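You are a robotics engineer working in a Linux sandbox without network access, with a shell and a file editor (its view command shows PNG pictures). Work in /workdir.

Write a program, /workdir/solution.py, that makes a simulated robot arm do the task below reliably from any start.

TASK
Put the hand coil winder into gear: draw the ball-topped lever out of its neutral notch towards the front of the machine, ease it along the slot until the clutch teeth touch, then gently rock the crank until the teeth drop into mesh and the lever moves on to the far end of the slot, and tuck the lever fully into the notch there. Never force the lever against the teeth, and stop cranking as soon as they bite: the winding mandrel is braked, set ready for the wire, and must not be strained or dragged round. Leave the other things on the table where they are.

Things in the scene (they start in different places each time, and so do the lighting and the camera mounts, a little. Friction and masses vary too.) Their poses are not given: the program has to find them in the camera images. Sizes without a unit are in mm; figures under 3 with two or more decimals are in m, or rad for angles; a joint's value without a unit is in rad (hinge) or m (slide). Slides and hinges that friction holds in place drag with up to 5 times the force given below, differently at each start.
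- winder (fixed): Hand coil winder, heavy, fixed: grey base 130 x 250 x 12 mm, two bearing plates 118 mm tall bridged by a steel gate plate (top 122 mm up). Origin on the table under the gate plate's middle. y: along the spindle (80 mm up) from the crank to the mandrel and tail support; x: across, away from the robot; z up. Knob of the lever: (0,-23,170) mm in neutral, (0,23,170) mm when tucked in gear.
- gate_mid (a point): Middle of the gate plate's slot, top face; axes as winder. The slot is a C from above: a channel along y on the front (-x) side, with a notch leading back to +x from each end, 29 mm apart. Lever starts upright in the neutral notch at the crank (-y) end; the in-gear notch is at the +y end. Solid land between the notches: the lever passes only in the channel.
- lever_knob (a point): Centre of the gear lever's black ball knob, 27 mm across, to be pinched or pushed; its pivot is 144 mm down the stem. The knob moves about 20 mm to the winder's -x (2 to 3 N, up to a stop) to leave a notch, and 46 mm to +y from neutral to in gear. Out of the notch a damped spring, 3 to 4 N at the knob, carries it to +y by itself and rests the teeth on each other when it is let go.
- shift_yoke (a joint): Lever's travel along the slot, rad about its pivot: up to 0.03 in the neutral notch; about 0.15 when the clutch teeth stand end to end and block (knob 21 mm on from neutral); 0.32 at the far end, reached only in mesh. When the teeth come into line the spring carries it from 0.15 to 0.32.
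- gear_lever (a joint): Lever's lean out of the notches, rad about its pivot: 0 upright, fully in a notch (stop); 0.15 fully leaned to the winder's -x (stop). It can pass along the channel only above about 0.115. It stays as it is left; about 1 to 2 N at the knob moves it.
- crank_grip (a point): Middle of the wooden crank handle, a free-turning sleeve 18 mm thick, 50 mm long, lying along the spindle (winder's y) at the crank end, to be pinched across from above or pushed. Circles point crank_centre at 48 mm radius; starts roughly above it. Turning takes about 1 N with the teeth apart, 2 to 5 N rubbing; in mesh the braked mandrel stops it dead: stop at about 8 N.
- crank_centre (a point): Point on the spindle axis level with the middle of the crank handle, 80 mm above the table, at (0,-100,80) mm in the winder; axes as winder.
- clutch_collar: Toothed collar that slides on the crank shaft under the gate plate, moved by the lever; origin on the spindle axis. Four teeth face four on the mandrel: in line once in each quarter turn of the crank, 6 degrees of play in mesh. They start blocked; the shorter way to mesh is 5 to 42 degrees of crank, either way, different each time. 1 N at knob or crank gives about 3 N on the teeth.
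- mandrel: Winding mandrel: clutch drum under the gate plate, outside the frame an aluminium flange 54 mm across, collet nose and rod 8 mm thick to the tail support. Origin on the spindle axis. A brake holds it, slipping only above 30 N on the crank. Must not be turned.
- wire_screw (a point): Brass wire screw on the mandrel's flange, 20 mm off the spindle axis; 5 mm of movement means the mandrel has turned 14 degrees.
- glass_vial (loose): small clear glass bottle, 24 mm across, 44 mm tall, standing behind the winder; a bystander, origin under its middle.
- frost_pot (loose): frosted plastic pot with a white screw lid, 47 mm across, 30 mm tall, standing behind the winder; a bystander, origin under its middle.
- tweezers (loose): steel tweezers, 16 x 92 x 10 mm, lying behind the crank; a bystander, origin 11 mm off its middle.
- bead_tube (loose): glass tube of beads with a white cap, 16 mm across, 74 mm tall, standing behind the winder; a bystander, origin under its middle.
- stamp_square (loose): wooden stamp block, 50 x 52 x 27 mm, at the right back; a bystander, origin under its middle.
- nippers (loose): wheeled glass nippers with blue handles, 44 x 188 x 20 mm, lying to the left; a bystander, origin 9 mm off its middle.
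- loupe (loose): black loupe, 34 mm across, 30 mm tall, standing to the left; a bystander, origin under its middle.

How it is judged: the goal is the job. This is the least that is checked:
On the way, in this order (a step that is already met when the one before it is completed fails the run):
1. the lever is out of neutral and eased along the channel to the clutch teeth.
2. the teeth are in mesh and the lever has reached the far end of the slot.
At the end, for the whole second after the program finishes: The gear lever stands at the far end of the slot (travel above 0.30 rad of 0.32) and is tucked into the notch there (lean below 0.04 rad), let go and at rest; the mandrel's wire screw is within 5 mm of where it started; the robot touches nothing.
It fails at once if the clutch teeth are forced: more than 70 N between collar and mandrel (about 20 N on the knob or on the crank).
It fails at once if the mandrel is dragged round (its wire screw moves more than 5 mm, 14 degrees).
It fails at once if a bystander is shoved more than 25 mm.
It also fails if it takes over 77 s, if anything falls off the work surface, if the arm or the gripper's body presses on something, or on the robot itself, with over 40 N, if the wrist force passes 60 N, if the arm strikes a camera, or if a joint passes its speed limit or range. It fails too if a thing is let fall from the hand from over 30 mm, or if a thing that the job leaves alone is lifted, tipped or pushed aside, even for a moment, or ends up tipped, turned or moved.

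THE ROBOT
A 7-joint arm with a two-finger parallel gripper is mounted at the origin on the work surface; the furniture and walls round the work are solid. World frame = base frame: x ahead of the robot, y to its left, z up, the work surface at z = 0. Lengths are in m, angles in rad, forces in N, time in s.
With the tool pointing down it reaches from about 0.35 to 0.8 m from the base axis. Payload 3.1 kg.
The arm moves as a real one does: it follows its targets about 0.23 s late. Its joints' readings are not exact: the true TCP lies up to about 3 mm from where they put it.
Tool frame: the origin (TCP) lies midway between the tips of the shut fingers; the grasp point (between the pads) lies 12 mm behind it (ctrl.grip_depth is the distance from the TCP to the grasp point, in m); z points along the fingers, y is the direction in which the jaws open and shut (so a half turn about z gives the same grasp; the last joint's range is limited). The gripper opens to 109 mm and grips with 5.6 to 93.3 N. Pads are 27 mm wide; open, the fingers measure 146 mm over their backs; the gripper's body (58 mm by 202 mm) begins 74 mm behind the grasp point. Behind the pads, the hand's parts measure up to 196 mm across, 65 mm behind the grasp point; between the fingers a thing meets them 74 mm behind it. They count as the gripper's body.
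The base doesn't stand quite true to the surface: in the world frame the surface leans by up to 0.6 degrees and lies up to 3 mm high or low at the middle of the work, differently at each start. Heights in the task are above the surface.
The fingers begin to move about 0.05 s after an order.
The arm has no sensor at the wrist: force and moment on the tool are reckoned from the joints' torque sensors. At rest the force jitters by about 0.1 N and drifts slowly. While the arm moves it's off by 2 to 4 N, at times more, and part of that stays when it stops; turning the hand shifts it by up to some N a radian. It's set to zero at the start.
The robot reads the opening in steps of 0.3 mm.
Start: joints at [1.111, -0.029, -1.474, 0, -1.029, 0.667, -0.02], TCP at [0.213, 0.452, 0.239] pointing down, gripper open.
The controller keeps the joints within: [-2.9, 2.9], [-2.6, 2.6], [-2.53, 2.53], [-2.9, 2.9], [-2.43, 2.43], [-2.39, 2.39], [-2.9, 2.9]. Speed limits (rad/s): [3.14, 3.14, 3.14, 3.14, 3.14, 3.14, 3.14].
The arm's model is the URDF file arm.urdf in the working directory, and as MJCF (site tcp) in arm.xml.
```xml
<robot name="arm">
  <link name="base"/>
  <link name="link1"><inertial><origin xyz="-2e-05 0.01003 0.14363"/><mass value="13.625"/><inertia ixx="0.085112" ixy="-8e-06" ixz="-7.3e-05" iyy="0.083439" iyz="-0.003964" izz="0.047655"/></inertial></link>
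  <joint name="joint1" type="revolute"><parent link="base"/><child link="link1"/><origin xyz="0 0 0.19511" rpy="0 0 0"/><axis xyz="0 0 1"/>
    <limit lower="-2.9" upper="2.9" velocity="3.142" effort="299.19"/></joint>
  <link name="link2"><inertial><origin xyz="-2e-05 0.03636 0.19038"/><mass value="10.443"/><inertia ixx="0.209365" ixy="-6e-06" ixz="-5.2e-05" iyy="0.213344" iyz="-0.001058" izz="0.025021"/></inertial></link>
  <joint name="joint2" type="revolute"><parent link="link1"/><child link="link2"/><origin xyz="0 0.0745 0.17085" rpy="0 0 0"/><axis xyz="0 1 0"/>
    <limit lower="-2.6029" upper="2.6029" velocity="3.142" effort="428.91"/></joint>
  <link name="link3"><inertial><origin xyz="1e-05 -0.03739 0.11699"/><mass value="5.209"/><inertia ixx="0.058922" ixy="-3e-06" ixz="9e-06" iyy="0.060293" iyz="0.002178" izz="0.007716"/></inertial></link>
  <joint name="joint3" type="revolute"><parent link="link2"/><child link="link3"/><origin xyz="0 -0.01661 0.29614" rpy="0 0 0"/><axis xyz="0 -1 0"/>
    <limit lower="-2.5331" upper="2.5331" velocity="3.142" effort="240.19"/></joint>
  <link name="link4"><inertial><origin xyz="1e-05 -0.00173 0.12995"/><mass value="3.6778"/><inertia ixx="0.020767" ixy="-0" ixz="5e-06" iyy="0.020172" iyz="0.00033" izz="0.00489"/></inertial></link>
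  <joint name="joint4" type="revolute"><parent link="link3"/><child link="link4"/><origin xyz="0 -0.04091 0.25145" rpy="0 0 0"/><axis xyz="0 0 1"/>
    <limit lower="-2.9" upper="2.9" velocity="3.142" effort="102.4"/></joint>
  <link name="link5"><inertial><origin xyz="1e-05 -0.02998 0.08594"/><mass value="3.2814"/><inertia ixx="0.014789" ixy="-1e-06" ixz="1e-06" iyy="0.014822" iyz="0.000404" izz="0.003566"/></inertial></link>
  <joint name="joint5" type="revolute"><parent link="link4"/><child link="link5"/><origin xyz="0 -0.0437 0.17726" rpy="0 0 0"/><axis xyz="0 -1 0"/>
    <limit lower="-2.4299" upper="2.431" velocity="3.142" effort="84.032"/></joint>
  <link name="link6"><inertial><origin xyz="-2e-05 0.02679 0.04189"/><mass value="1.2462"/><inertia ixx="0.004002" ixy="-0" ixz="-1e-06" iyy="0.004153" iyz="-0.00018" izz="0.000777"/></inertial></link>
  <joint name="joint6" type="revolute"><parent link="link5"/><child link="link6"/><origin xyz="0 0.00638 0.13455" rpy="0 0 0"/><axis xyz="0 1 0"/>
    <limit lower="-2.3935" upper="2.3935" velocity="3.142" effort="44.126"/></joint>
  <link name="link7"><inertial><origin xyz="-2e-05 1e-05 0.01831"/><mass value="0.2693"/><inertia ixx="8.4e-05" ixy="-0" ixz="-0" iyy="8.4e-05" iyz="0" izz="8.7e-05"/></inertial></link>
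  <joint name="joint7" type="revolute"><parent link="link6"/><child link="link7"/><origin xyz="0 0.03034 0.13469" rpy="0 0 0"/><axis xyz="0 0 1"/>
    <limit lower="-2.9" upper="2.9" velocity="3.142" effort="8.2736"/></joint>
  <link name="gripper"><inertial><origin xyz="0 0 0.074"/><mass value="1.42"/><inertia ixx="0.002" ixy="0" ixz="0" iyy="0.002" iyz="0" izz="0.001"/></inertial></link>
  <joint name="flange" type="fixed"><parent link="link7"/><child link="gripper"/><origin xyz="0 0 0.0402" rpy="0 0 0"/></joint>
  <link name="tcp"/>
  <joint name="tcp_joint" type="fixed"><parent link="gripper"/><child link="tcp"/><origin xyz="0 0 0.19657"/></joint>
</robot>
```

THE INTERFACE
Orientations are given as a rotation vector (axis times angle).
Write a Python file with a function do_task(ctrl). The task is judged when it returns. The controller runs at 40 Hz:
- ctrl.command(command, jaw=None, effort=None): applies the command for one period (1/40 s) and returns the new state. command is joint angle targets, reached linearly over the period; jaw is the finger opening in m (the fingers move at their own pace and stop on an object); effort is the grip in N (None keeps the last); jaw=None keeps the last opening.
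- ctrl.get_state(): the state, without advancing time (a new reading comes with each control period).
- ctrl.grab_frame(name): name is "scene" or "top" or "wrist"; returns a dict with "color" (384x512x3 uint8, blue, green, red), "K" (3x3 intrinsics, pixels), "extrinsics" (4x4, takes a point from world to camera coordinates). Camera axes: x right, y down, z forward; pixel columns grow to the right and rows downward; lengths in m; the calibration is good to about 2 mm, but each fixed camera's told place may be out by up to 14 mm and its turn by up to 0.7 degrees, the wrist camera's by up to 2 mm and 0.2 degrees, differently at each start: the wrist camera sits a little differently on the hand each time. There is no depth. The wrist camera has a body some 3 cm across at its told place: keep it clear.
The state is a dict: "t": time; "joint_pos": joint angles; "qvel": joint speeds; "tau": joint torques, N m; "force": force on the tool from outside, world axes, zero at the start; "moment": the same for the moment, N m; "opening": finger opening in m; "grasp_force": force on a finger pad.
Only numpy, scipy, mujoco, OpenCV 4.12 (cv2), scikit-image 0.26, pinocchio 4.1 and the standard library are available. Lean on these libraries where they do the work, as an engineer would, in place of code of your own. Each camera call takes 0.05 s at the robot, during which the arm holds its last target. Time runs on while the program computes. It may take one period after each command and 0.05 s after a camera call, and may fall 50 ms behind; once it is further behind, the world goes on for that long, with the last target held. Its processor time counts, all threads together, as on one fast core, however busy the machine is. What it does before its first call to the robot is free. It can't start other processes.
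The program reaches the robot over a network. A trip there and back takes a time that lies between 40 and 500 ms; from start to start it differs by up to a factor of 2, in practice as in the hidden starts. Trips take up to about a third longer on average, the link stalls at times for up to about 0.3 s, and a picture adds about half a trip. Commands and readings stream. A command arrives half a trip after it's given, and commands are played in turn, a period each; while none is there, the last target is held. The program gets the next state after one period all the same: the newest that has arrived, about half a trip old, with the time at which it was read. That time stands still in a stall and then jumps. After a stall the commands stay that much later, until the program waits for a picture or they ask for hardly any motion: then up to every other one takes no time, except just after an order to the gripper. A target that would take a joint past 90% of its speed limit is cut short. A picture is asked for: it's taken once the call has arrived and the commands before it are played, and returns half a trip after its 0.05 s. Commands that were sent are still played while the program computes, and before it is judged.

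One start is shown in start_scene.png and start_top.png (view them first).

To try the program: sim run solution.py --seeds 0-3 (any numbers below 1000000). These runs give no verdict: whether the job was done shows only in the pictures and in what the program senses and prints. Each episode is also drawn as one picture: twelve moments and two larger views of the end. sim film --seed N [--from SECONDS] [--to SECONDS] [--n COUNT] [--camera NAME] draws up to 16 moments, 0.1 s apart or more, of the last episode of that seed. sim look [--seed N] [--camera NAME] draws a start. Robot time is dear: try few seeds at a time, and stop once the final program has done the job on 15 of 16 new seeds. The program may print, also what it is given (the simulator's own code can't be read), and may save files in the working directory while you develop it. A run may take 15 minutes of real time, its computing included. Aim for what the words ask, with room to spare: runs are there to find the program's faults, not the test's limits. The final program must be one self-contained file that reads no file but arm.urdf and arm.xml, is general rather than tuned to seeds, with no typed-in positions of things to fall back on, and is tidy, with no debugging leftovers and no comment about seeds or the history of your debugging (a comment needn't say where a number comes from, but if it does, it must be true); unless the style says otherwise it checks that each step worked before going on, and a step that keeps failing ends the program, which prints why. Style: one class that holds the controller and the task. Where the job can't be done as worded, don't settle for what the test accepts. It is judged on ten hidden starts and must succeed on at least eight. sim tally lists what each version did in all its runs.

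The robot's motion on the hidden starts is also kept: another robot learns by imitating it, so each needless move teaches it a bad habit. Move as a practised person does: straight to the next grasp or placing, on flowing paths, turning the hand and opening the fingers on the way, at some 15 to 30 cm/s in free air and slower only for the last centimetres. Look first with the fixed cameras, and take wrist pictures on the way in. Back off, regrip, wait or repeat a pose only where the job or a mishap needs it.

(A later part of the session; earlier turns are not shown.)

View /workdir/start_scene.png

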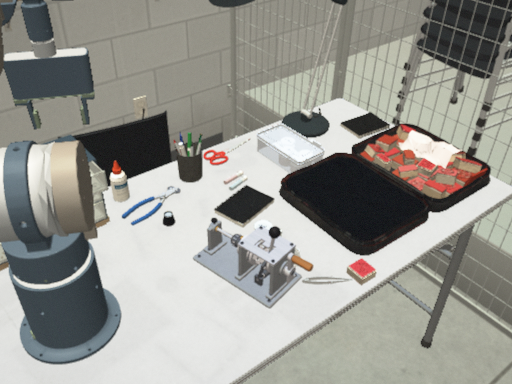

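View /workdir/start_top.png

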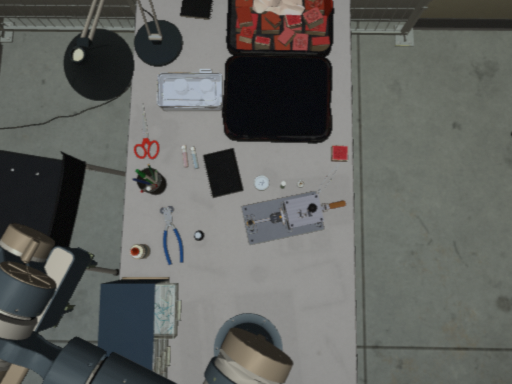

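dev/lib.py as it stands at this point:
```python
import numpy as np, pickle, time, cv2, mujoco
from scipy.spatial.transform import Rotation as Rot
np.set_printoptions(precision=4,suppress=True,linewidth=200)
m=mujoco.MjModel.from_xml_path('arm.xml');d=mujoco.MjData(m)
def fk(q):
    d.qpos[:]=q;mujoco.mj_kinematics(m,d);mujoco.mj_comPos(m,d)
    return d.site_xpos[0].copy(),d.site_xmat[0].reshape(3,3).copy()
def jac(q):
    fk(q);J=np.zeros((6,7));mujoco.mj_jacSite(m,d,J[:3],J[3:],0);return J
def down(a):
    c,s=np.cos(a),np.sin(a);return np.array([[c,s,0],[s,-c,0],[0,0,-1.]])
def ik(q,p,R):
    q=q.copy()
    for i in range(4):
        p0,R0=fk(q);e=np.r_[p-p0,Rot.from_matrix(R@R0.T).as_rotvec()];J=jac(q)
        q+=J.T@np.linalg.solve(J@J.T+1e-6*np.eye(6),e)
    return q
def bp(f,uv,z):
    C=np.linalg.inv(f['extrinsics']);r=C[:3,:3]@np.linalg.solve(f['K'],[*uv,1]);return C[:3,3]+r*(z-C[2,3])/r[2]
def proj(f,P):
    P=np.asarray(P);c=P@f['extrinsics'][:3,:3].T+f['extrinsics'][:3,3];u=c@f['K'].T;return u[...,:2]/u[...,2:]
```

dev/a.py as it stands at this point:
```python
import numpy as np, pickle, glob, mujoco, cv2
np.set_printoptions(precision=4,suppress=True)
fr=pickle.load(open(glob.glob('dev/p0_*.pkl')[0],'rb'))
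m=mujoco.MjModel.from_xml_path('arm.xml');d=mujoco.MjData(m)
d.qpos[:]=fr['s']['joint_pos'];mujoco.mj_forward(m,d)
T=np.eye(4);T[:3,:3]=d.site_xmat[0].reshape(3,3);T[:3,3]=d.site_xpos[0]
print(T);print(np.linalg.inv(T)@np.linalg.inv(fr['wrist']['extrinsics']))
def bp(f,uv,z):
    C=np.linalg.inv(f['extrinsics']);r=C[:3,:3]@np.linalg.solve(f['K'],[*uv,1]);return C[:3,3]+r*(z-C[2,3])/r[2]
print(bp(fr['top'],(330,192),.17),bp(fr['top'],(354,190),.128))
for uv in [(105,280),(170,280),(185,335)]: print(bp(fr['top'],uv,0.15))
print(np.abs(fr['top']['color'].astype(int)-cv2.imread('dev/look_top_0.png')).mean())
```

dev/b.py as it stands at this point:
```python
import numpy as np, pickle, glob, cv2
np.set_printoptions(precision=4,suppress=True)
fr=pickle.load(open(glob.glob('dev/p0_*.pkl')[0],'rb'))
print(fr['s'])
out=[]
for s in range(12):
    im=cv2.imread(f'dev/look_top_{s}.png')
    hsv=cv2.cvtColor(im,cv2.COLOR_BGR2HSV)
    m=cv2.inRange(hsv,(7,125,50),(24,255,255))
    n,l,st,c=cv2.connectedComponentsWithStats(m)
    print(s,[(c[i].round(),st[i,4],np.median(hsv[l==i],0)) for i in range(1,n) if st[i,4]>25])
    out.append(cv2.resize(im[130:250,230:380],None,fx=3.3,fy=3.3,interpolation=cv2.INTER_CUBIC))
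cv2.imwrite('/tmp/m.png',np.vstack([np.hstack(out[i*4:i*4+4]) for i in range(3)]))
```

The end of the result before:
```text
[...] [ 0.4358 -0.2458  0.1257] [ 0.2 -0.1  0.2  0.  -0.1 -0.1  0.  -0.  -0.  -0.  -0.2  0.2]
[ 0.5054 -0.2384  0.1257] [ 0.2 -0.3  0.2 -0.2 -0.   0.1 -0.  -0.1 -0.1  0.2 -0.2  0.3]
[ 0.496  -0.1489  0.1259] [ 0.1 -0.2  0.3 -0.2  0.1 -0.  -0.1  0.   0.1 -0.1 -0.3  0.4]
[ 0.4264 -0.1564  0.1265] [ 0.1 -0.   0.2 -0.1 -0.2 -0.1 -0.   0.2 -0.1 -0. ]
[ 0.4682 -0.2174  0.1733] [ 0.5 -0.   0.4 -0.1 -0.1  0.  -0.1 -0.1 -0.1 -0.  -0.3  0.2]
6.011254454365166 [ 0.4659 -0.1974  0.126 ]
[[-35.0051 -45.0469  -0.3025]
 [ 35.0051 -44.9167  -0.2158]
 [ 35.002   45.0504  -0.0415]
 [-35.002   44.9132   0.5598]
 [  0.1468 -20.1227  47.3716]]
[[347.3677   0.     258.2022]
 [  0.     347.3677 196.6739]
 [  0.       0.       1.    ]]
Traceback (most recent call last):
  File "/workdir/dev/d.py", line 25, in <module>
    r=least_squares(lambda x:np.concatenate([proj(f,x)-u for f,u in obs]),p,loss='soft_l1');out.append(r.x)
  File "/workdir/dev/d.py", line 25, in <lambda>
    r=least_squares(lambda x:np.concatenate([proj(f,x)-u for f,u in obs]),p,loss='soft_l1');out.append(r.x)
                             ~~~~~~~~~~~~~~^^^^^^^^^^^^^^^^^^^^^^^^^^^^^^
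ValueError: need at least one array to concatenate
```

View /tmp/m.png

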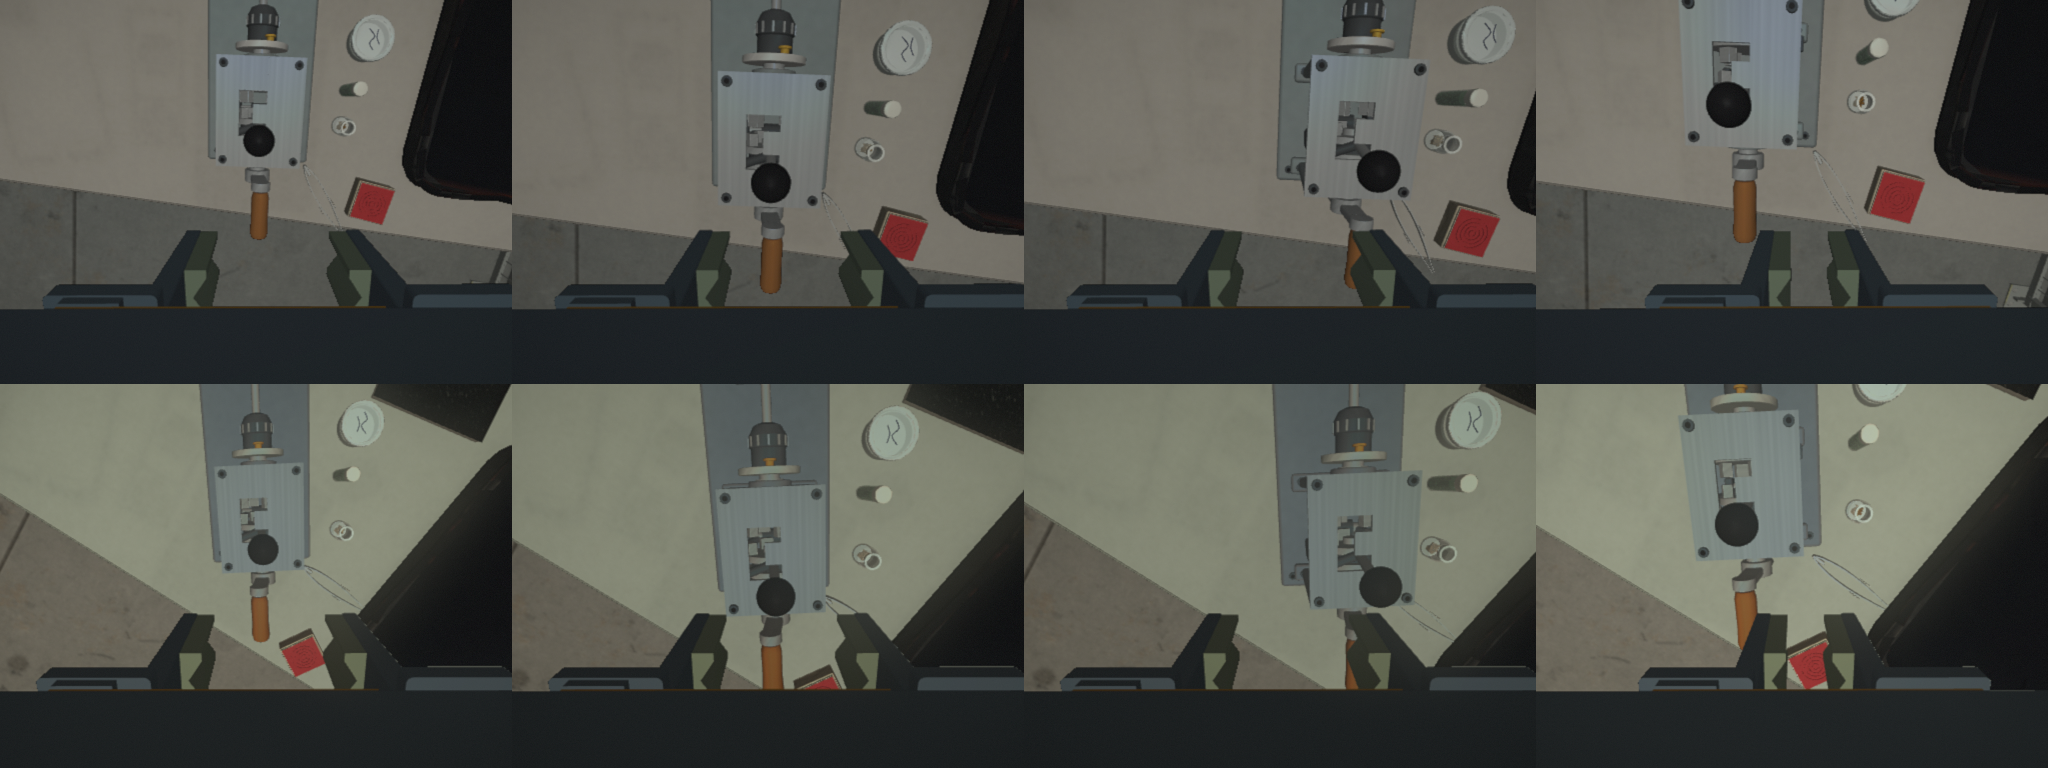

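```bash
cd /workdir; cat > dev/e.py <<'E'
from lib import *
D=pickle.load(open('dev/p1_0.473.pkl','rb'));D2=pickle.load(open('dev/p1_0.465.pkl','rb'))
ims=[x['frs'][3][1]['color'][200:320,140:400] for x in (D,D2)]+[D2['frs'][3][1]['color'][50:170,140:400]]
cv2.imwrite('/tmp/f.png',cv2.convertScaleAbs(cv2.resize(np.vstack(ims),None,fx=5,fy=5,interpolation=cv2.INTER_NEAREST),alpha=1.8))
for x in (D,):
  for q,s in x['log'][-110::3]: print(s['t'],((fk(q)[0]-fk(s['joint_pos'])[0])*1e3).round(1),s['force'].round(1),s['opening'],s['grasp_force'])
  print([round(s['opening']*1e3,1) for q,s in x['log'][:30]])
E
python dev/e.py
```

View /tmp/f.png

```text
5.925 [-0.6 -0.2 -0.2] [-5.  -1.1  0.4] 0.059994 0.0
6.0 [-3.  -1.  -0.6] [-5.  -1.1  0.5] 0.059994 0.0
6.0833 [-8.2 -2.7 -1.4] [-5.1 -0.9  0.3] 0.059994 0.0
6.1583 [-16.   -5.2  -2.6] [-4.8 -0.9  0.3] 0.059994 0.0
6.2333 [-24.7  -8.2  -3.8] [-3.4 -1.   0.1] 0.059994 0.0
6.3083 [-30.6 -10.2  -4.8] [-3.6  0.5 -0.2] 0.059994 0.0
6.3833 [-33.2 -11.1  -5.4] [-2.8  0.3  0.3] 0.059994 0.0
6.4583 [-31.8 -10.4  -5.4] [-3.9  0.5  0. ] 0.059994 0.0
6.5333 [-26.8  -8.5  -5. ] [-4.2 -0.5 -0.5] 0.059994 0.0
6.6083 [-19.1  -5.8  -4. ] [-4.7  0.1 -0.4] 0.059994 0.0
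6.6833 [-11.5  -3.2  -2.9] [-4.7  1.1 -0.6] 0.059994 0.0
6.7583 [-6.  -1.4 -1.9] [-5.5  0.9 -0.8] 0.059994 0.0
6.8333 [-2.9 -0.4 -1.2] [-5.4  0.6 -1.3] 0.059994 0.0
6.9083 [-1.5 -0.1 -0.7] [-5.1  1.2 -0.4] 0.059994 0.0
6.975 [-1.  -0.  -0.3] [-5.1  1.1 -0.4] 0.059994 0.0
7.0583 [-0.6 -0.1  0. ] [-5.1  0.9 -0.7] 0.059994 0.0
7.1333 [-0.4 -0.2  0.1] [-5.2  1.  -0.6] 0.059994 0.0
7.3417 [-0.1 -0.1  0.1] [-4.9  0.8 -0.7] 0.059994 0.0
7.4083 [ 1.6 -0.4  0. ] [-4.9  0.8 -0.7] 0.059103 0.0
7.4917 [ 6.  -1.5  0. ] [-4.7  0.8 -0.8] 0.04752 0.0
7.5667 [13.7 -3.3  0. ] [-4.6  0.9 -0.7] 0.033264 0.0
7.6417 [24.1 -5.7 -0.1] [-5.4  1.7 -1.2] 0.022869 0.0
7.7167 [34.1 -7.4 -0.5] [-5.6  1.1 -1.4] 0.020493 0.0
7.7917 [42.2 -9.3 -0.8] [-5.6  1.7 -0.9] 0.020196000000000002 0.0
7.8667 [ 47.7 -10.7  -0.6] [-5.   0.6  0.3] 0.019899 0.0
7.9417 [ 49.8 -11.3  -0.2] [-6.  -0.1 -1.1] 0.019899 0.0
8.0167 [ 47.7 -10.8   0.1] [-5.3  0.3  0.1] 0.019899 0.0
8.0917 [41.8 -9.4  0.7] [-4.7  1.2 -0. ] 0.019899 0.0
8.1667 [33.  -7.3  1.3] [-5.1 -0.1 -0.4] 0.019899 0.0
8.2417 [22.9 -5.1  2.1] [-5.5 -0.9  0.2] 0.019899 0.0
8.3167 [13.8 -3.   2.8] [-5.2 -0.3  0.7] 0.019899 0.0
8.3917 [ 7.5 -1.6  3.3] [-5.3 -0.5 -0. ] 0.019899 0.0
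8.4667 [ 4.3 -1.   3. ] [-5.1 -0.3 -0.4] 0.019899 0.0
8.5417 [ 2.3 -0.5  1.7] [-4.9  0.5 -0.4] 0.019899 0.0
8.6167 [ 1.1 -0.1  0.2] [-5.1 -0.5 -0.7] 0.019899 0.0
8.6917 [ 0.5  0.1 -0.5] [-5.5 -0.1 -0.6] 0.019899 0.0
8.7667 [ 0.4  0.1 -0.6] [-5.3 -0.1 -0.8] 0.019899 0.0
[109.3, 109.3, 109.3, 109.3, 107.8, 105.1, 101.3, 98.3, 92.4, 87.6, 82.6, 77.5, 72.8, 67.7, 64.7, 62.7, 61.5, 60.9, 60.6, 60.3, 60.3, 60.0, 60.0, 60.0, 60.0, 60.0, 60.0, 60.0, 60.0, 60.0]
```

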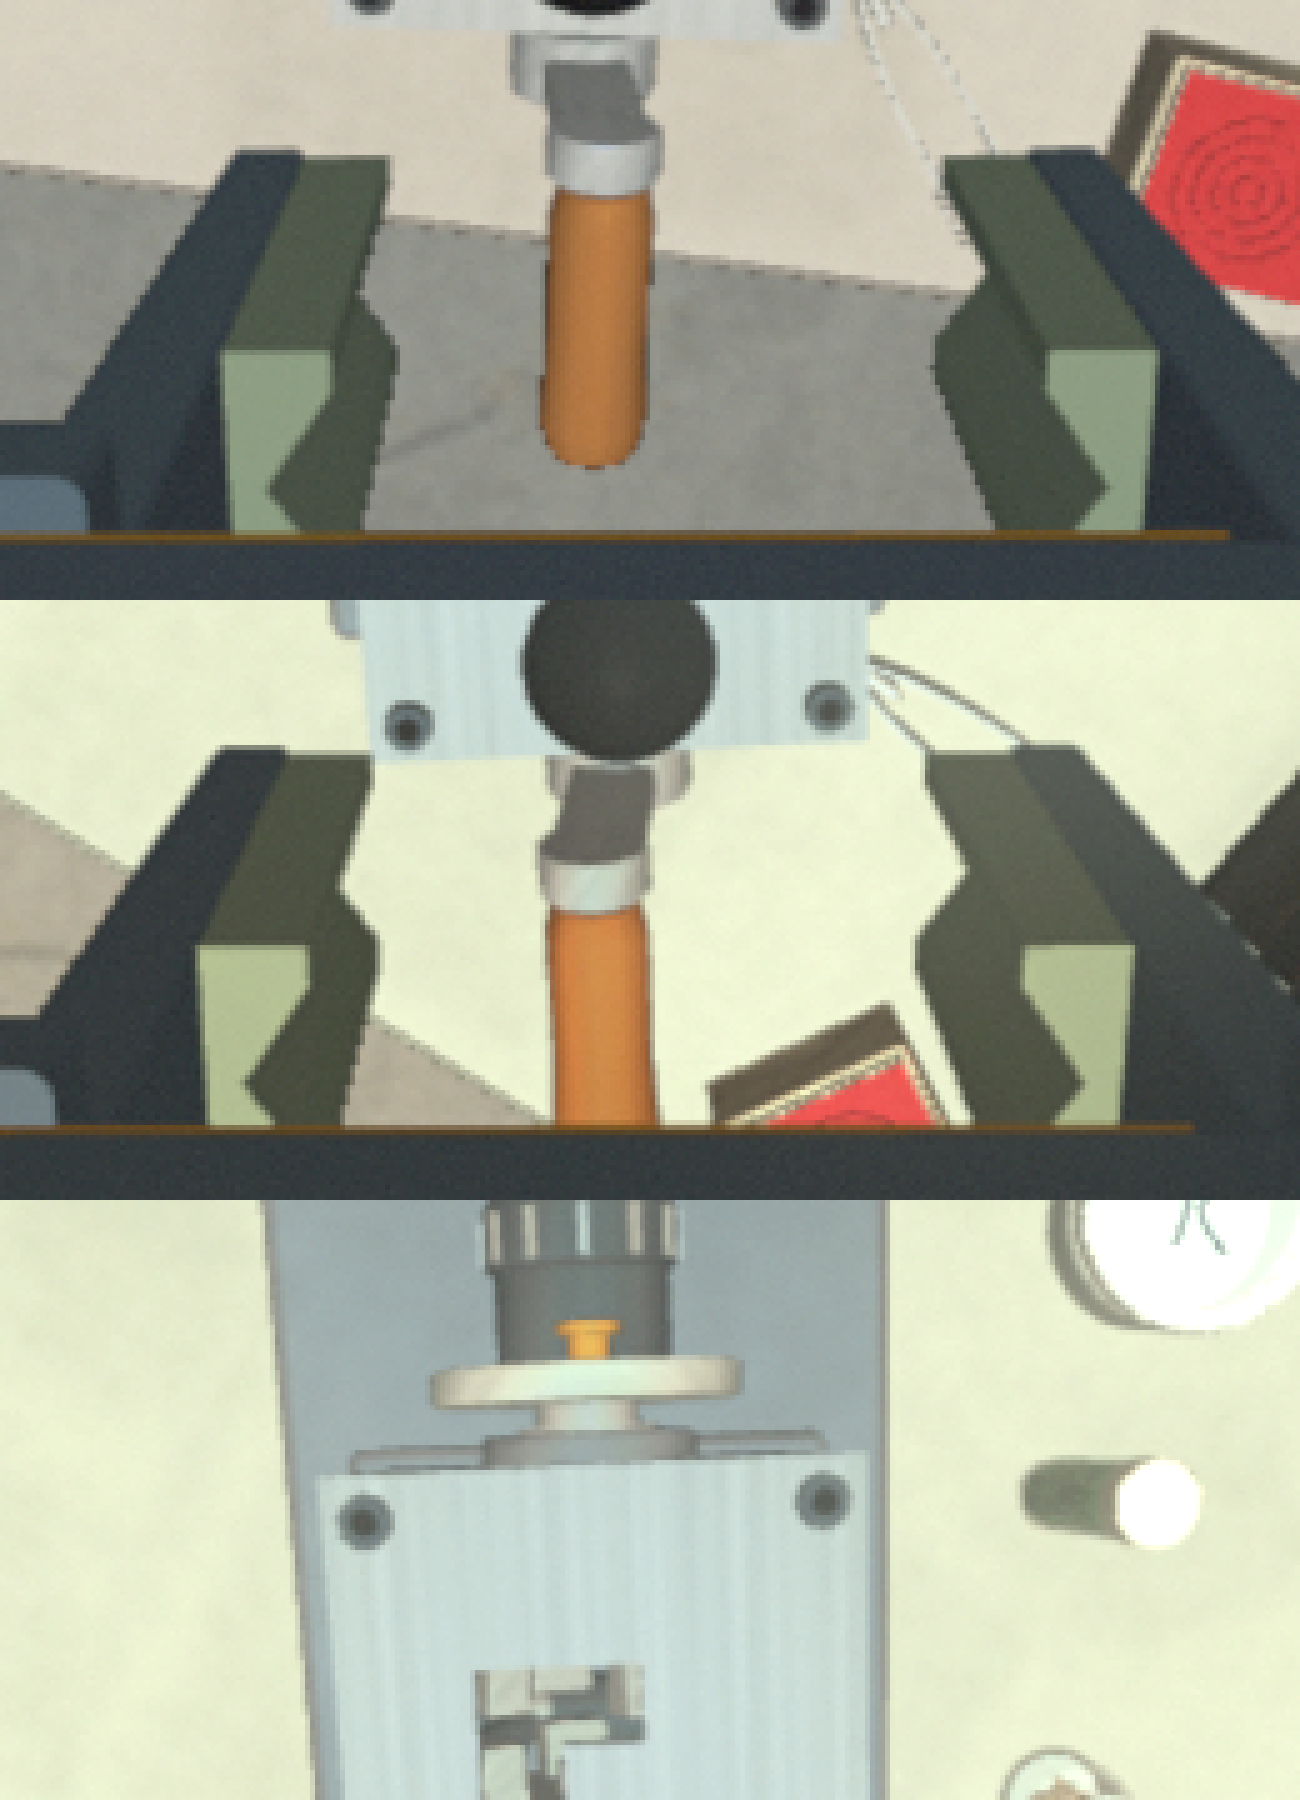

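```bash
cd /workdir; cat > solution.py <<'E'
"""Put the hand coil winder into gear: lever out of neutral, crank into mesh, lever into the far notch."""
import cv2
import mujoco
import numpy as np
from scipy.interpolate import BPoly
from scipy.ndimage import map_coordinates
from scipy.optimize import least_squares
from scipy.spatial.transform import Rotation

PERIOD = 1 / 40

# The winder, in its own frame (m, rad).
PLATE_SCREWS = np.array([[x, y, 0.123] for x in (-0.035, 0.035) for y in (-0.045, 0.045)])
PLATE_SCREW_RADIUS = 0.0037
LEVER_PIVOT = np.array([0.0, 0.0, 0.0278])
LEVER_LENGTH = 0.144
KNOB_RADIUS = 0.0135
TRAVEL_NEUTRAL, TRAVEL_TEETH, TRAVEL_END = 0.02, 0.15, 0.32
LEAN_CHANNEL, LEAN_STOP = 0.115, 0.15
SPINDLE_HEIGHT = 0.080
CRANK_RADIUS = 0.048
HANDLE_Y, HANDLE_LENGTH, HANDLE_WIDTH = -0.100, 0.050, 0.018
WIRE_SCREW_Y, WIRE_SCREW_RADIUS = 0.074, 0.020

# Upper face of a finger pad: (tool x, depth behind the gripping face), at tool z = PAD_TOP.
PAD_OUTLINE = np.array([[-13.5, 0], [-9.5, 0], [0, 5.5], [2.5, 4.1], [2.5, 9], [-13.5, 9]]) / 1000
PAD_TOP = -0.0455

UP = np.array([0.0, 0.0, 1.0])


class WinderTask:
    def __init__(self, ctrl):
        self.ctrl = ctrl
        self.model = mujoco.MjModel.from_xml_path("arm.xml")
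        self.data = mujoco.MjData(self.model)
        self.origin = np.zeros(3)
        self.yaw = 0.0
        self.camera_shift = np.zeros(3)

    @property
    def axes(self):
        c, s = np.cos(self.yaw), np.sin(self.yaw)
        return np.array([[c, -s, 0], [s, c, 0], [0, 0, 1]])

    def to_world(self, points):
        return np.asarray(points) @ self.axes.T + self.origin

    def to_winder(self, points):
        return (np.asarray(points) - self.origin) @ self.axes

    @staticmethod
    def knob_at(travel, lean):
        swing = travel - TRAVEL_END / 2
        stem = np.broadcast_arrays(-np.sin(lean), np.cos(lean) * np.sin(swing), np.cos(lean) * np.cos(swing))
        return LEVER_PIVOT + LEVER_LENGTH * np.stack(stem, axis=-1)

    @staticmethod
    def project(frame, points):
        camera = np.asarray(points) @ frame["extrinsics"][:3, :3].T + frame["extrinsics"][:3, 3]
        pixels = camera @ frame["K"].T
        return pixels[..., :2] / pixels[..., 2:]

    @staticmethod
    def back_project(frame, pixels, height):
        """World points at the given height that are seen at the given pixels."""
        pose = np.linalg.inv(frame["extrinsics"])
        rays = np.insert(np.asarray(pixels, float), 2, 1, axis=-1) @ (pose[:3, :3] @ np.linalg.inv(frame["K"])).T
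        return pose[:3, 3] + rays * (height - pose[2, 3]) / rays[..., 2:]

    @staticmethod
    def log_grey(frame):
        return np.log(cv2.cvtColor(frame["color"], cv2.COLOR_BGR2GRAY).astype(np.float32) + 10)

    @staticmethod
    def orange_blobs(frame, min_area):
        """Pixel lists of the patches coloured like wood or brass."""
        mask = cv2.inRange(cv2.cvtColor(frame["color"], cv2.COLOR_BGR2HSV), (9, 115, 45), (27, 255, 255))
        count, labels, stats, _ = cv2.connectedComponentsWithStats(mask)
        blobs = []
        for i in range(1, count):
            u, v, width, height, area = stats[i]
            if area >= min_area:
                blobs.append(np.argwhere(labels[v:v + height, u:u + width] == i)[:, ::-1] + (u, v))
        return blobs

    @staticmethod
    def dark_discs(image, radius):
        """How much darker than its surrounding ring a disc about each pixel is."""
        reach = int(1.5 * radius) + 2
        distance = np.hypot(*np.mgrid[-reach:reach + 1, -reach:reach + 1])
        disc = np.clip(radius + 0.5 - distance, 0, 1)
        ring = np.clip(1.5 * radius + 0.5 - distance, 0, 1) - disc
        return cv2.filter2D(image, -1, ring / ring.sum() - disc / disc.sum())

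    @staticmethod
    def peak(score):
        """Column and row of the highest score, to a fraction of a cell."""
        inner = score[1:-1, 1:-1]
        v, u = np.add(np.unravel_index(inner.argmax(), inner.shape), 1)
        triples = score[v, u - 1:u + 2], score[v - 1:v + 2, u]
        return np.array([u, v]) + [np.clip((c - a) / (2 * max(2 * b - a - c, 1e-9)), -1, 1) for a, b, c in triples]

    def plan_view(self, frame, image, centre, half_size, step):
        """The image resampled on a level square about a point of the winder: columns along x, rows along y."""
        n = round(half_size / step)
        corners = np.array([[0, 0], [2, 0], [2, 2], [0, 2]], np.float32) * n
        pixels = self.project(frame, self.to_world(centre + np.insert((corners - n) * step, 2, 0, axis=1)))
        warp = cv2.getPerspectiveTransform(corners, pixels.astype(np.float32))
        return cv2.warpPerspective(image, warp, (2 * n + 1, 2 * n + 1), borderMode=cv2.BORDER_REPLICATE,
                                   flags=cv2.INTER_LINEAR | cv2.WARP_INVERSE_MAP)

    def find_winder(self, frame):
        """Rough pose from above: a handle-shaped orange patch with the black knob in line with it."""
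        grey = self.log_grey(frame)
        knob = self.knob_at(TRAVEL_NEUTRAL, 0.0)
        best = None
        for blob in self.orange_blobs(frame, 25):
            points = self.back_project(frame, blob, SPINDLE_HEIGHT + CRANK_RADIUS)
            spread, directions = np.linalg.eigh(np.cov(points[:, :2].T))
            width, length = np.sqrt(12 * np.abs(spread))
            if not (0.5 < width / HANDLE_WIDTH < 1.5 and 0.7 < length / HANDLE_LENGTH < 1.3):
                continue
            handle = points.mean(axis=0)
            for along in (directions[:, 1], -directions[:, 1]):
                self.yaw = np.arctan2(-along[0], along[1])
                self.origin = np.append(handle[:2] - HANDLE_Y * along, 0)
                score = self.dark_discs(self.plan_view(frame, grey, knob, 0.050, 0.002), KNOB_RADIUS / 0.002)
                score = score[17:34, 13:38]
                if best is None or score.max() > best[0]:
                    seen = self.to_world(knob + np.append((self.peak(score) - (12, 8)) * 0.002, 0))
                    best = score.max(), self.yaw, seen - self.axes @ knob
        if best is None or best[0] < 0.3:
            return False
        _, self.yaw, self.origin = best
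        return True

    def calibrate_wrist(self, frame, tool_pose, opening):
        """Find how far the wrist camera sits from its told place by where it sees the finger pads."""
        in_tool = {"K": frame["K"], "extrinsics": frame["extrinsics"] @ tool_pose}
        pads = np.array([[(x, side * (opening / 2 + depth), PAD_TOP) for x, depth in PAD_OUTLINE] for side in (-1, 1)])
        pixels = self.project(in_tool, pads)
        corner = np.floor(pixels.min(axis=(0, 1))).astype(int) - 4
        size = np.ceil(pixels.max(axis=(0, 1))).astype(int) + (4, 0) - corner
        fine = np.zeros(size[::-1] * 4, np.float32)
        cv2.fillPoly(fine, np.round((pixels - corner) * 4 + 1.5).astype(np.int32), 1.0)
        face = cv2.resize(fine, size, interpolation=cv2.INTER_AREA)
        near = cv2.dilate(np.ceil(face), np.ones((7, 7), np.uint8))
        reach = 14
        (u0, v0), (u1, v1) = corner - reach, corner + size + reach
        score = cv2.matchTemplate(self.log_grey(frame)[v0:v1, u0:u1], face, cv2.TM_CCOEFF_NORMED, mask=near)
        score = np.nan_to_num(score, posinf=0, neginf=0)
        self.dbg = score.max()
        if score.max() < 0.6:
            return False
        centre = pads.mean(axis=(0, 1))
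        seen = self.back_project(in_tool, self.project(in_tool, centre) + self.peak(score) - reach, PAD_TOP)
        self.camera_shift = in_tool["extrinsics"][:3, :3] @ (seen - centre)
        return True

    def fit_winder(self, frame):
        """Exact pose from the four screws in the corners of the gate plate."""
        grey = self.log_grey(frame)
        step, half, reach = 0.001, 110, 45
        view = self.plan_view(frame, grey, PLATE_SCREWS.mean(axis=0), half * step, step)
        darkness = self.dark_discs(view, PLATE_SCREW_RADIUS / step)
        best = None
        for turn in np.radians(np.arange(-15, 16)):
            screws = Rotation.from_rotvec(turn * UP).apply(PLATE_SCREWS)
            starts = np.round(screws[:, :2] / step).astype(int) + half - reach
            score = np.min([darkness[v:v + 2 * reach + 1, u:u + 2 * reach + 1] for u, v in starts], axis=0)
            if best is None or score.max() > best[0]:
                best = score.max(), screws + np.append((self.peak(score) - reach) * step, 0)
        step, pixels = 0.0004, []
        for screw in best[1]:
            score = self.dark_discs(self.plan_view(frame, grey, screw, 25 * step, step), PLATE_SCREW_RADIUS / step)
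            offset = (self.peak(score[17:34, 17:34]) - 8) * step
            pixels.append(self.project(frame, self.to_world(screw + np.append(offset, 0))))

        def misfit(pose):
            return (self.project(frame, Rotation.from_rotvec(pose[3] * UP).apply(PLATE_SCREWS) + pose[:3]) - pixels).ravel()

        fit = least_squares(misfit, np.append(self.origin, self.yaw), method="lm")
        self.dbg = best[0], np.abs(fit.fun).max()
        if best[0] < 0.1 or np.abs(fit.fun).max() > 1.2 or abs(fit.x[2]) > 0.015:
            return False
        self.origin, self.yaw = fit.x[:3], fit.x[3]
        return True

    def find_lever(self, frame):
        """Travel and lean at which the knob's outline fits the picture best; None if the knob is not seen."""
        grey = self.log_grey(frame)
        eye = np.linalg.inv(frame["extrinsics"])[:3, 3]
        around = np.linspace(0, 2 * np.pi, 40, endpoint=False)[:, None]

        def contrast(travels, leans, margin):
            centres = self.to_world(self.knob_at(*np.meshgrid(travels, leans)))[:, :, None]
            sight = centres - eye
            sight /= np.linalg.norm(sight, axis=-1, keepdims=True)
            across = np.cross(sight, self.axes[:, 1])
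            across /= np.linalg.norm(across, axis=-1, keepdims=True)
            rim = across * np.cos(around) + np.cross(sight, across) * np.sin(around)
            pixels = self.project(frame, [centres + rim * (KNOB_RADIUS + side * margin) for side in (-1, 1)])
            inside, outside = map_coordinates(grey, [pixels[..., 1], pixels[..., 0]], order=1, cval=np.nan)
            steps = np.clip(outside - inside, -0.6, 0.6)
            return np.nansum(steps, axis=-1) / np.maximum(np.isfinite(steps).sum(axis=-1), 10)

        travels, leans = np.arange(-0.02, 0.35, 0.012), np.arange(-0.03, 0.185, 0.012)
        score = contrast(travels, leans, 0.0016)
        lever = np.array([travels[0], leans[0]]) + 0.012 * self.peak(score)
        offsets = 0.002 * np.arange(-6, 7)
        score = contrast(lever[0] + offsets, lever[1] + offsets, 0.0007)
        self.dbg = score.max()
        return lever + 0.002 * (self.peak(score) - 6) if score.max() > 0.2 else None

    def find_spindle_angle(self, frame, y, radius, half_length):
        """Angle from upright, towards +x, of the orange part that circles the spindle at the given y."""
        best = None
        for blob in self.orange_blobs(frame, 12):
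            angle = 0.0
            for _ in range(6):
                height = self.origin[2] + SPINDLE_HEIGHT + radius * np.cos(angle)
                seen = self.to_winder(self.back_project(frame, blob.mean(axis=0), height))
                angle = np.arcsin(np.clip(seen[0] / radius, -1, 1))
            if abs(seen[0]) < 1.1 * radius and abs(seen[1] - y) < half_length and (best is None or len(blob) > best[0]):
                best = len(blob), angle
                self.dbg = len(blob), seen
        return None if best is None else best[1]
E
cat > dev/t1.py <<'E'
from lib import *
import sys;sys.path.insert(0,'.')
from solution import *
w=WinderTask(None)
fr=pickle.load(open(glob:=__import__('glob').glob('dev/p0_*.pkl')[0],'rb'))
for s in range(12):
    f=dict(fr['top']);f['color']=cv2.imread(f'dev/look_top_{s}.png');t=time.time();print(w.find_winder(f),w.origin,np.degrees(w.yaw),time.time()-t)
for fn in ['dev/p1_0.473.pkl','dev/p1_0.465.pkl']:
    D=pickle.load(open(fn,'rb'))
    for tag,f,i,s in D['frs']:
        w.find_winder(D['top']);print(tag,w.origin,np.degrees(w.yaw))
        mount=np.linalg.inv(D['frs'][1][1]['extrinsics']);p,R=fk(D['frs'][1][3]['joint_pos']);T=np.eye(4);T[:3,:3]=R;T[:3,3]=p;mount=np.linalg.inv(T)@mount
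        T=np.linalg.inv(f['extrinsics'])@np.linalg.inv(mount)
        t=time.time();print('  cal',w.calibrate_wrist(f,T,s['opening']),w.dbg,w.camera_shift*1e3,time.time()-t)
        f=dict(f);f['extrinsics']=f['extrinsics'].copy();f['extrinsics'][:3,3]+=w.camera_shift
        t=time.time();print('  fit',w.fit_winder(f),w.dbg,w.origin,np.degrees(w.yaw),time.time()-t)
        t=time.time();print('  lever',w.find_lever(f),w.dbg,time.time()-t)
        for a in [(HANDLE_Y,CRANK_RADIUS,.025),(WIRE_SCREW_Y,.02,.012)]:
            t=time.time();r=w.find_spindle_angle(f,*a);print('  ang',r and np.degrees(r),w.dbg,time.time()-t)
E
python dev/t1.py
```

```text
True [ 0.4706 -0.1954  0.    ] 5.941748378916976 0.04775261878967285
True [ 0.4976 -0.1413  0.    ] 37.91236544665111 0.014312982559204102
True [ 0.4679 -0.1777  0.    ] 11.078660766191131 0.0203707218170166
True [ 0.4898 -0.1455  0.    ] 29.601491157640275 0.015121698379516602
True [ 0.439  -0.1417  0.    ] 21.88110887853656 0.01058650016784668
True [ 0.4433 -0.1516  0.    ] 21.09936190022692 0.016886472702026367
True [ 0.4732 -0.134   0.    ] 22.323035658307383 0.006701946258544922
True [ 0.45   -0.1671  0.    ] 13.545236882175166 0.006728649139404297
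True [ 0.4577 -0.1311  0.    ] 34.12118595666764 0.011731863021850586
True [ 0.4983 -0.1913  0.    ] 31.956895753525593 0.010780811309814453
True [ 0.4693 -0.118   0.    ] 11.31007577473557 0.009354829788208008
True [ 0.4242 -0.1717  0.    ] 6.598945124473522 0.009791374206542969
a_mov [ 0.4707 -0.1953  0.    ] 5.51451538273899
  cal True 0.92493147 [2.8499 2.133  0.5936] 0.015929222106933594
  fit True (np.float32(0.5702009), np.float64(0.028281021219129343)) [ 0.4627 -0.1958  0.0028] 6.022717304744807 0.022691965103149414
  lever [ 0.0175 -0.0022] 0.5991559028625488 0.020110130310058594
  ang 4.306131815222322 (729, array([ 0.0036, -0.1011,  0.1279])) 0.004792451858520508
  ang 24.225256550419665 (54, array([0.0082, 0.0724, 0.0982])) 0.004065513610839844
a [ 0.4707 -0.1953  0.    ] 5.51451538273899
  cal True 0.92531204 [2.8534 2.1322 0.5934] 0.007663726806640625
  fit True (np.float32(0.5606407), np.float64(0.034389675416292675)) [ 0.4626 -0.1958  0.0027] 5.996932001376954 0.020860910415649414
  lever [ 0.0177 -0.0024] 0.5941871643066406 0.015427589416503906
  ang 4.3867056510814795 (725, array([ 0.0037, -0.1013,  0.1279])) 0.008624553680419922
  ang 23.712775775165134 (53, array([0.008 , 0.0724, 0.0983])) 0.013929367065429688
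b_mov [ 0.4707 -0.1953  0.    ] 5.51451538273899
  cal True 0.9238386 [2.8511 2.1338 0.5939] 0.009057283401489258
  fit True (np.float32(0.5761122), np.float64(0.10950348392807996)) [ 0.4628 -0.1957  0.0027] 6.083448215880726 0.026187658309936523
  lever [ 0.0177 -0.0011] 0.6 0.018532991409301758
  ang 4.213093466448033 (993, array([ 0.0035, -0.1017,  0.1279])) 0.013936996459960938
  ang 24.088076403855354 (74, array([0.0082, 0.0722, 0.0983])) 0.01527094841003418
b [ 0.4707 -0.1953  0.    ] 5.51451538273899
  cal True 0.9247114 [2.8513 2.1298 0.5927] 0.011037588119506836
  fit True (np.float32(0.5657618), np.float64(0.08997562434285555)) [ 0.4628 -0.1956  0.0028] 6.033825880768515 0.023269176483154297
  lever [ 0.0178 -0.001 ] 0.6 0.015996932983398438
  ang 4.266689409112478 (1050, array([ 0.0036, -0.1018,  0.1279])) 0.004785060882568359
  ang 24.24814780189978 (81, array([0.0082, 0.0723, 0.0982])) 0.005340099334716797
c [ 0.4707 -0.1953  0.    ] 5.51451538273899
  cal True 0.92454815 [2.8491 2.1333 0.5937] 0.01190805435180664
  fit True (np.float32(0.5414741), np.float64(0.16732811891168353)) [ 0.4628 -0.1956  0.0022] 6.035760150136931 0.025542259216308594
  lever [ 0.0166 -0.003 ] 0.6 0.015716552734375
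  ang -1.1778796874437798 (420, array([-0.001, -0.103,  0.128])) 0.0041446685791015625
  ang 23.48209743621024 (88, array([0.008 , 0.0724, 0.0983])) 0.004210948944091797
d [ 0.4707 -0.1953  0.    ] 5.51451538273899
  cal True 0.88620436 [2.8318 2.1324 0.5935] 0.00561070442199707
  fit True (np.float32(0.4799345), np.float64(0.16460673892731847)) [ 0.4629 -0.1956  0.0021] 6.048101744401821 0.01904296875
  lever [ 0.0184 -0.001 ] 0.6 0.01563262939453125
  ang 4.355937869866626 (1318, array([ 0.0036, -0.101 ,  0.1279])) 0.00841522216796875
  ang None (1318, array([ 0.0036, -0.101 ,  0.1279])) 0.010412931442260742
a_mov [ 0.4546 -0.1451  0.    ] 36.9445215933826
  cal True 0.9554189 [0.8358 1.7064 0.4749] 0.010391950607299805
  fit True (np.float32(0.39036554), np.float64(0.14795910274250446)) [ 0.463  -0.165   0.0008] 37.019064684983675 0.027361154556274414
  lever [ 0.0181 -0.0032] 0.5308882713317871 0.018793106079101562
  ang -6.408042315922605 (675, array([-0.0054, -0.1018,  0.1277])) 0.017838478088378906
  ang 1.649910385254596 (43, array([0.0006, 0.0721, 0.1   ])) 0.013454198837280273
a [ 0.4546 -0.1451  0.    ] 36.9445215933826
  cal True 0.95544016 [0.8373 1.7064 0.4749] 0.008750677108764648
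  fit True (np.float32(0.38577232), np.float64(0.0808651575696615)) [ 0.463  -0.165   0.0007] 37.037164894408846 0.025403499603271484
  lever [ 0.0178 -0.0033] 0.5299134731292725 0.01743173599243164
  ang -6.320445600077275 (670, array([-0.0053, -0.1017,  0.1277])) 0.008023500442504883
  ang 1.227894613640995 (47, array([0.0004, 0.0718, 0.1   ])) 0.008279561996459961
b_mov [ 0.4546 -0.1451  0.    ] 36.9445215933826
  cal True 0.95448756 [0.8407 1.7102 0.476 ] 0.007813215255737305
  fit True (np.float32(0.39920518), np.float64(0.09360860296195028)) [ 0.4629 -0.1649  0.0006] 37.03320054385774 0.023797988891601562
  lever [ 0.017  -0.0042] 0.5818073272705078 0.019171476364135742
  ang -27.828645614214206 (1276, array([-0.0224, -0.1121,  0.1224])) 0.006308555603027344
  ang 1.5063919834755553 (63, array([0.0005, 0.0719, 0.1   ])) 0.009929180145263672
b [ 0.4546 -0.1451  0.    ] 36.9445215933826
  cal True 0.9536359 [0.8406 1.7062 0.4749] 0.008490324020385742
  fit True (np.float32(0.3890749), np.float64(0.14412403029800203)) [ 0.4629 -0.1648  0.0005] 37.054576972354305 0.02284550666809082
  lever [ 0.0172 -0.0037] 0.5810869216918946 0.015090465545654297
  ang -28.11934860513052 (1205, array([-0.0226, -0.1085,  0.1223])) 0.011316537857055664
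  ang 1.4343213153804966 (70, array([0.0005, 0.0717, 0.1   ])) 0.009564638137817383
c [ 0.4546 -0.1451  0.    ] 36.9445215933826
  cal True 0.95485604 [0.843  1.7077 0.4753] 0.010321855545043945
  fit True (np.float32(0.36023593), np.float64(0.12560263982599906)) [ 0.463  -0.1648  0.0002] 37.062519127079746 0.030080795288085938
  lever [ 0.0163 -0.0033] 0.5762503623962403 0.025662899017333984
  ang -10.524624507479583 (232, array([-0.0088, -0.1149,  0.1272])) 0.019097566604614258
  ang 2.1533692193042406 (80, array([0.0008, 0.072 , 0.1   ])) 0.012511968612670898
d [ 0.4546 -0.1451  0.    ] 36.9445215933826
  cal True 0.93331015 [0.7896 1.7244 0.48  ] 0.007731914520263672
  fit True (np.float32(0.41153935), np.float64(0.07999203786482667)) [ 0.4631 -0.1646  0.0007] 36.993632323707594 0.022022485733032227
  lever [ 0.0181 -0.0038] 0.5801881313323974 0.01724386215209961
  ang -7.8958935412286 (863, array([-0.0066, -0.0962,  0.1275])) 0.014192581176757812
  ang 0.4837916371759162 (91, array([0.0002, 0.0726, 0.1   ])) 0.017180681228637695
```

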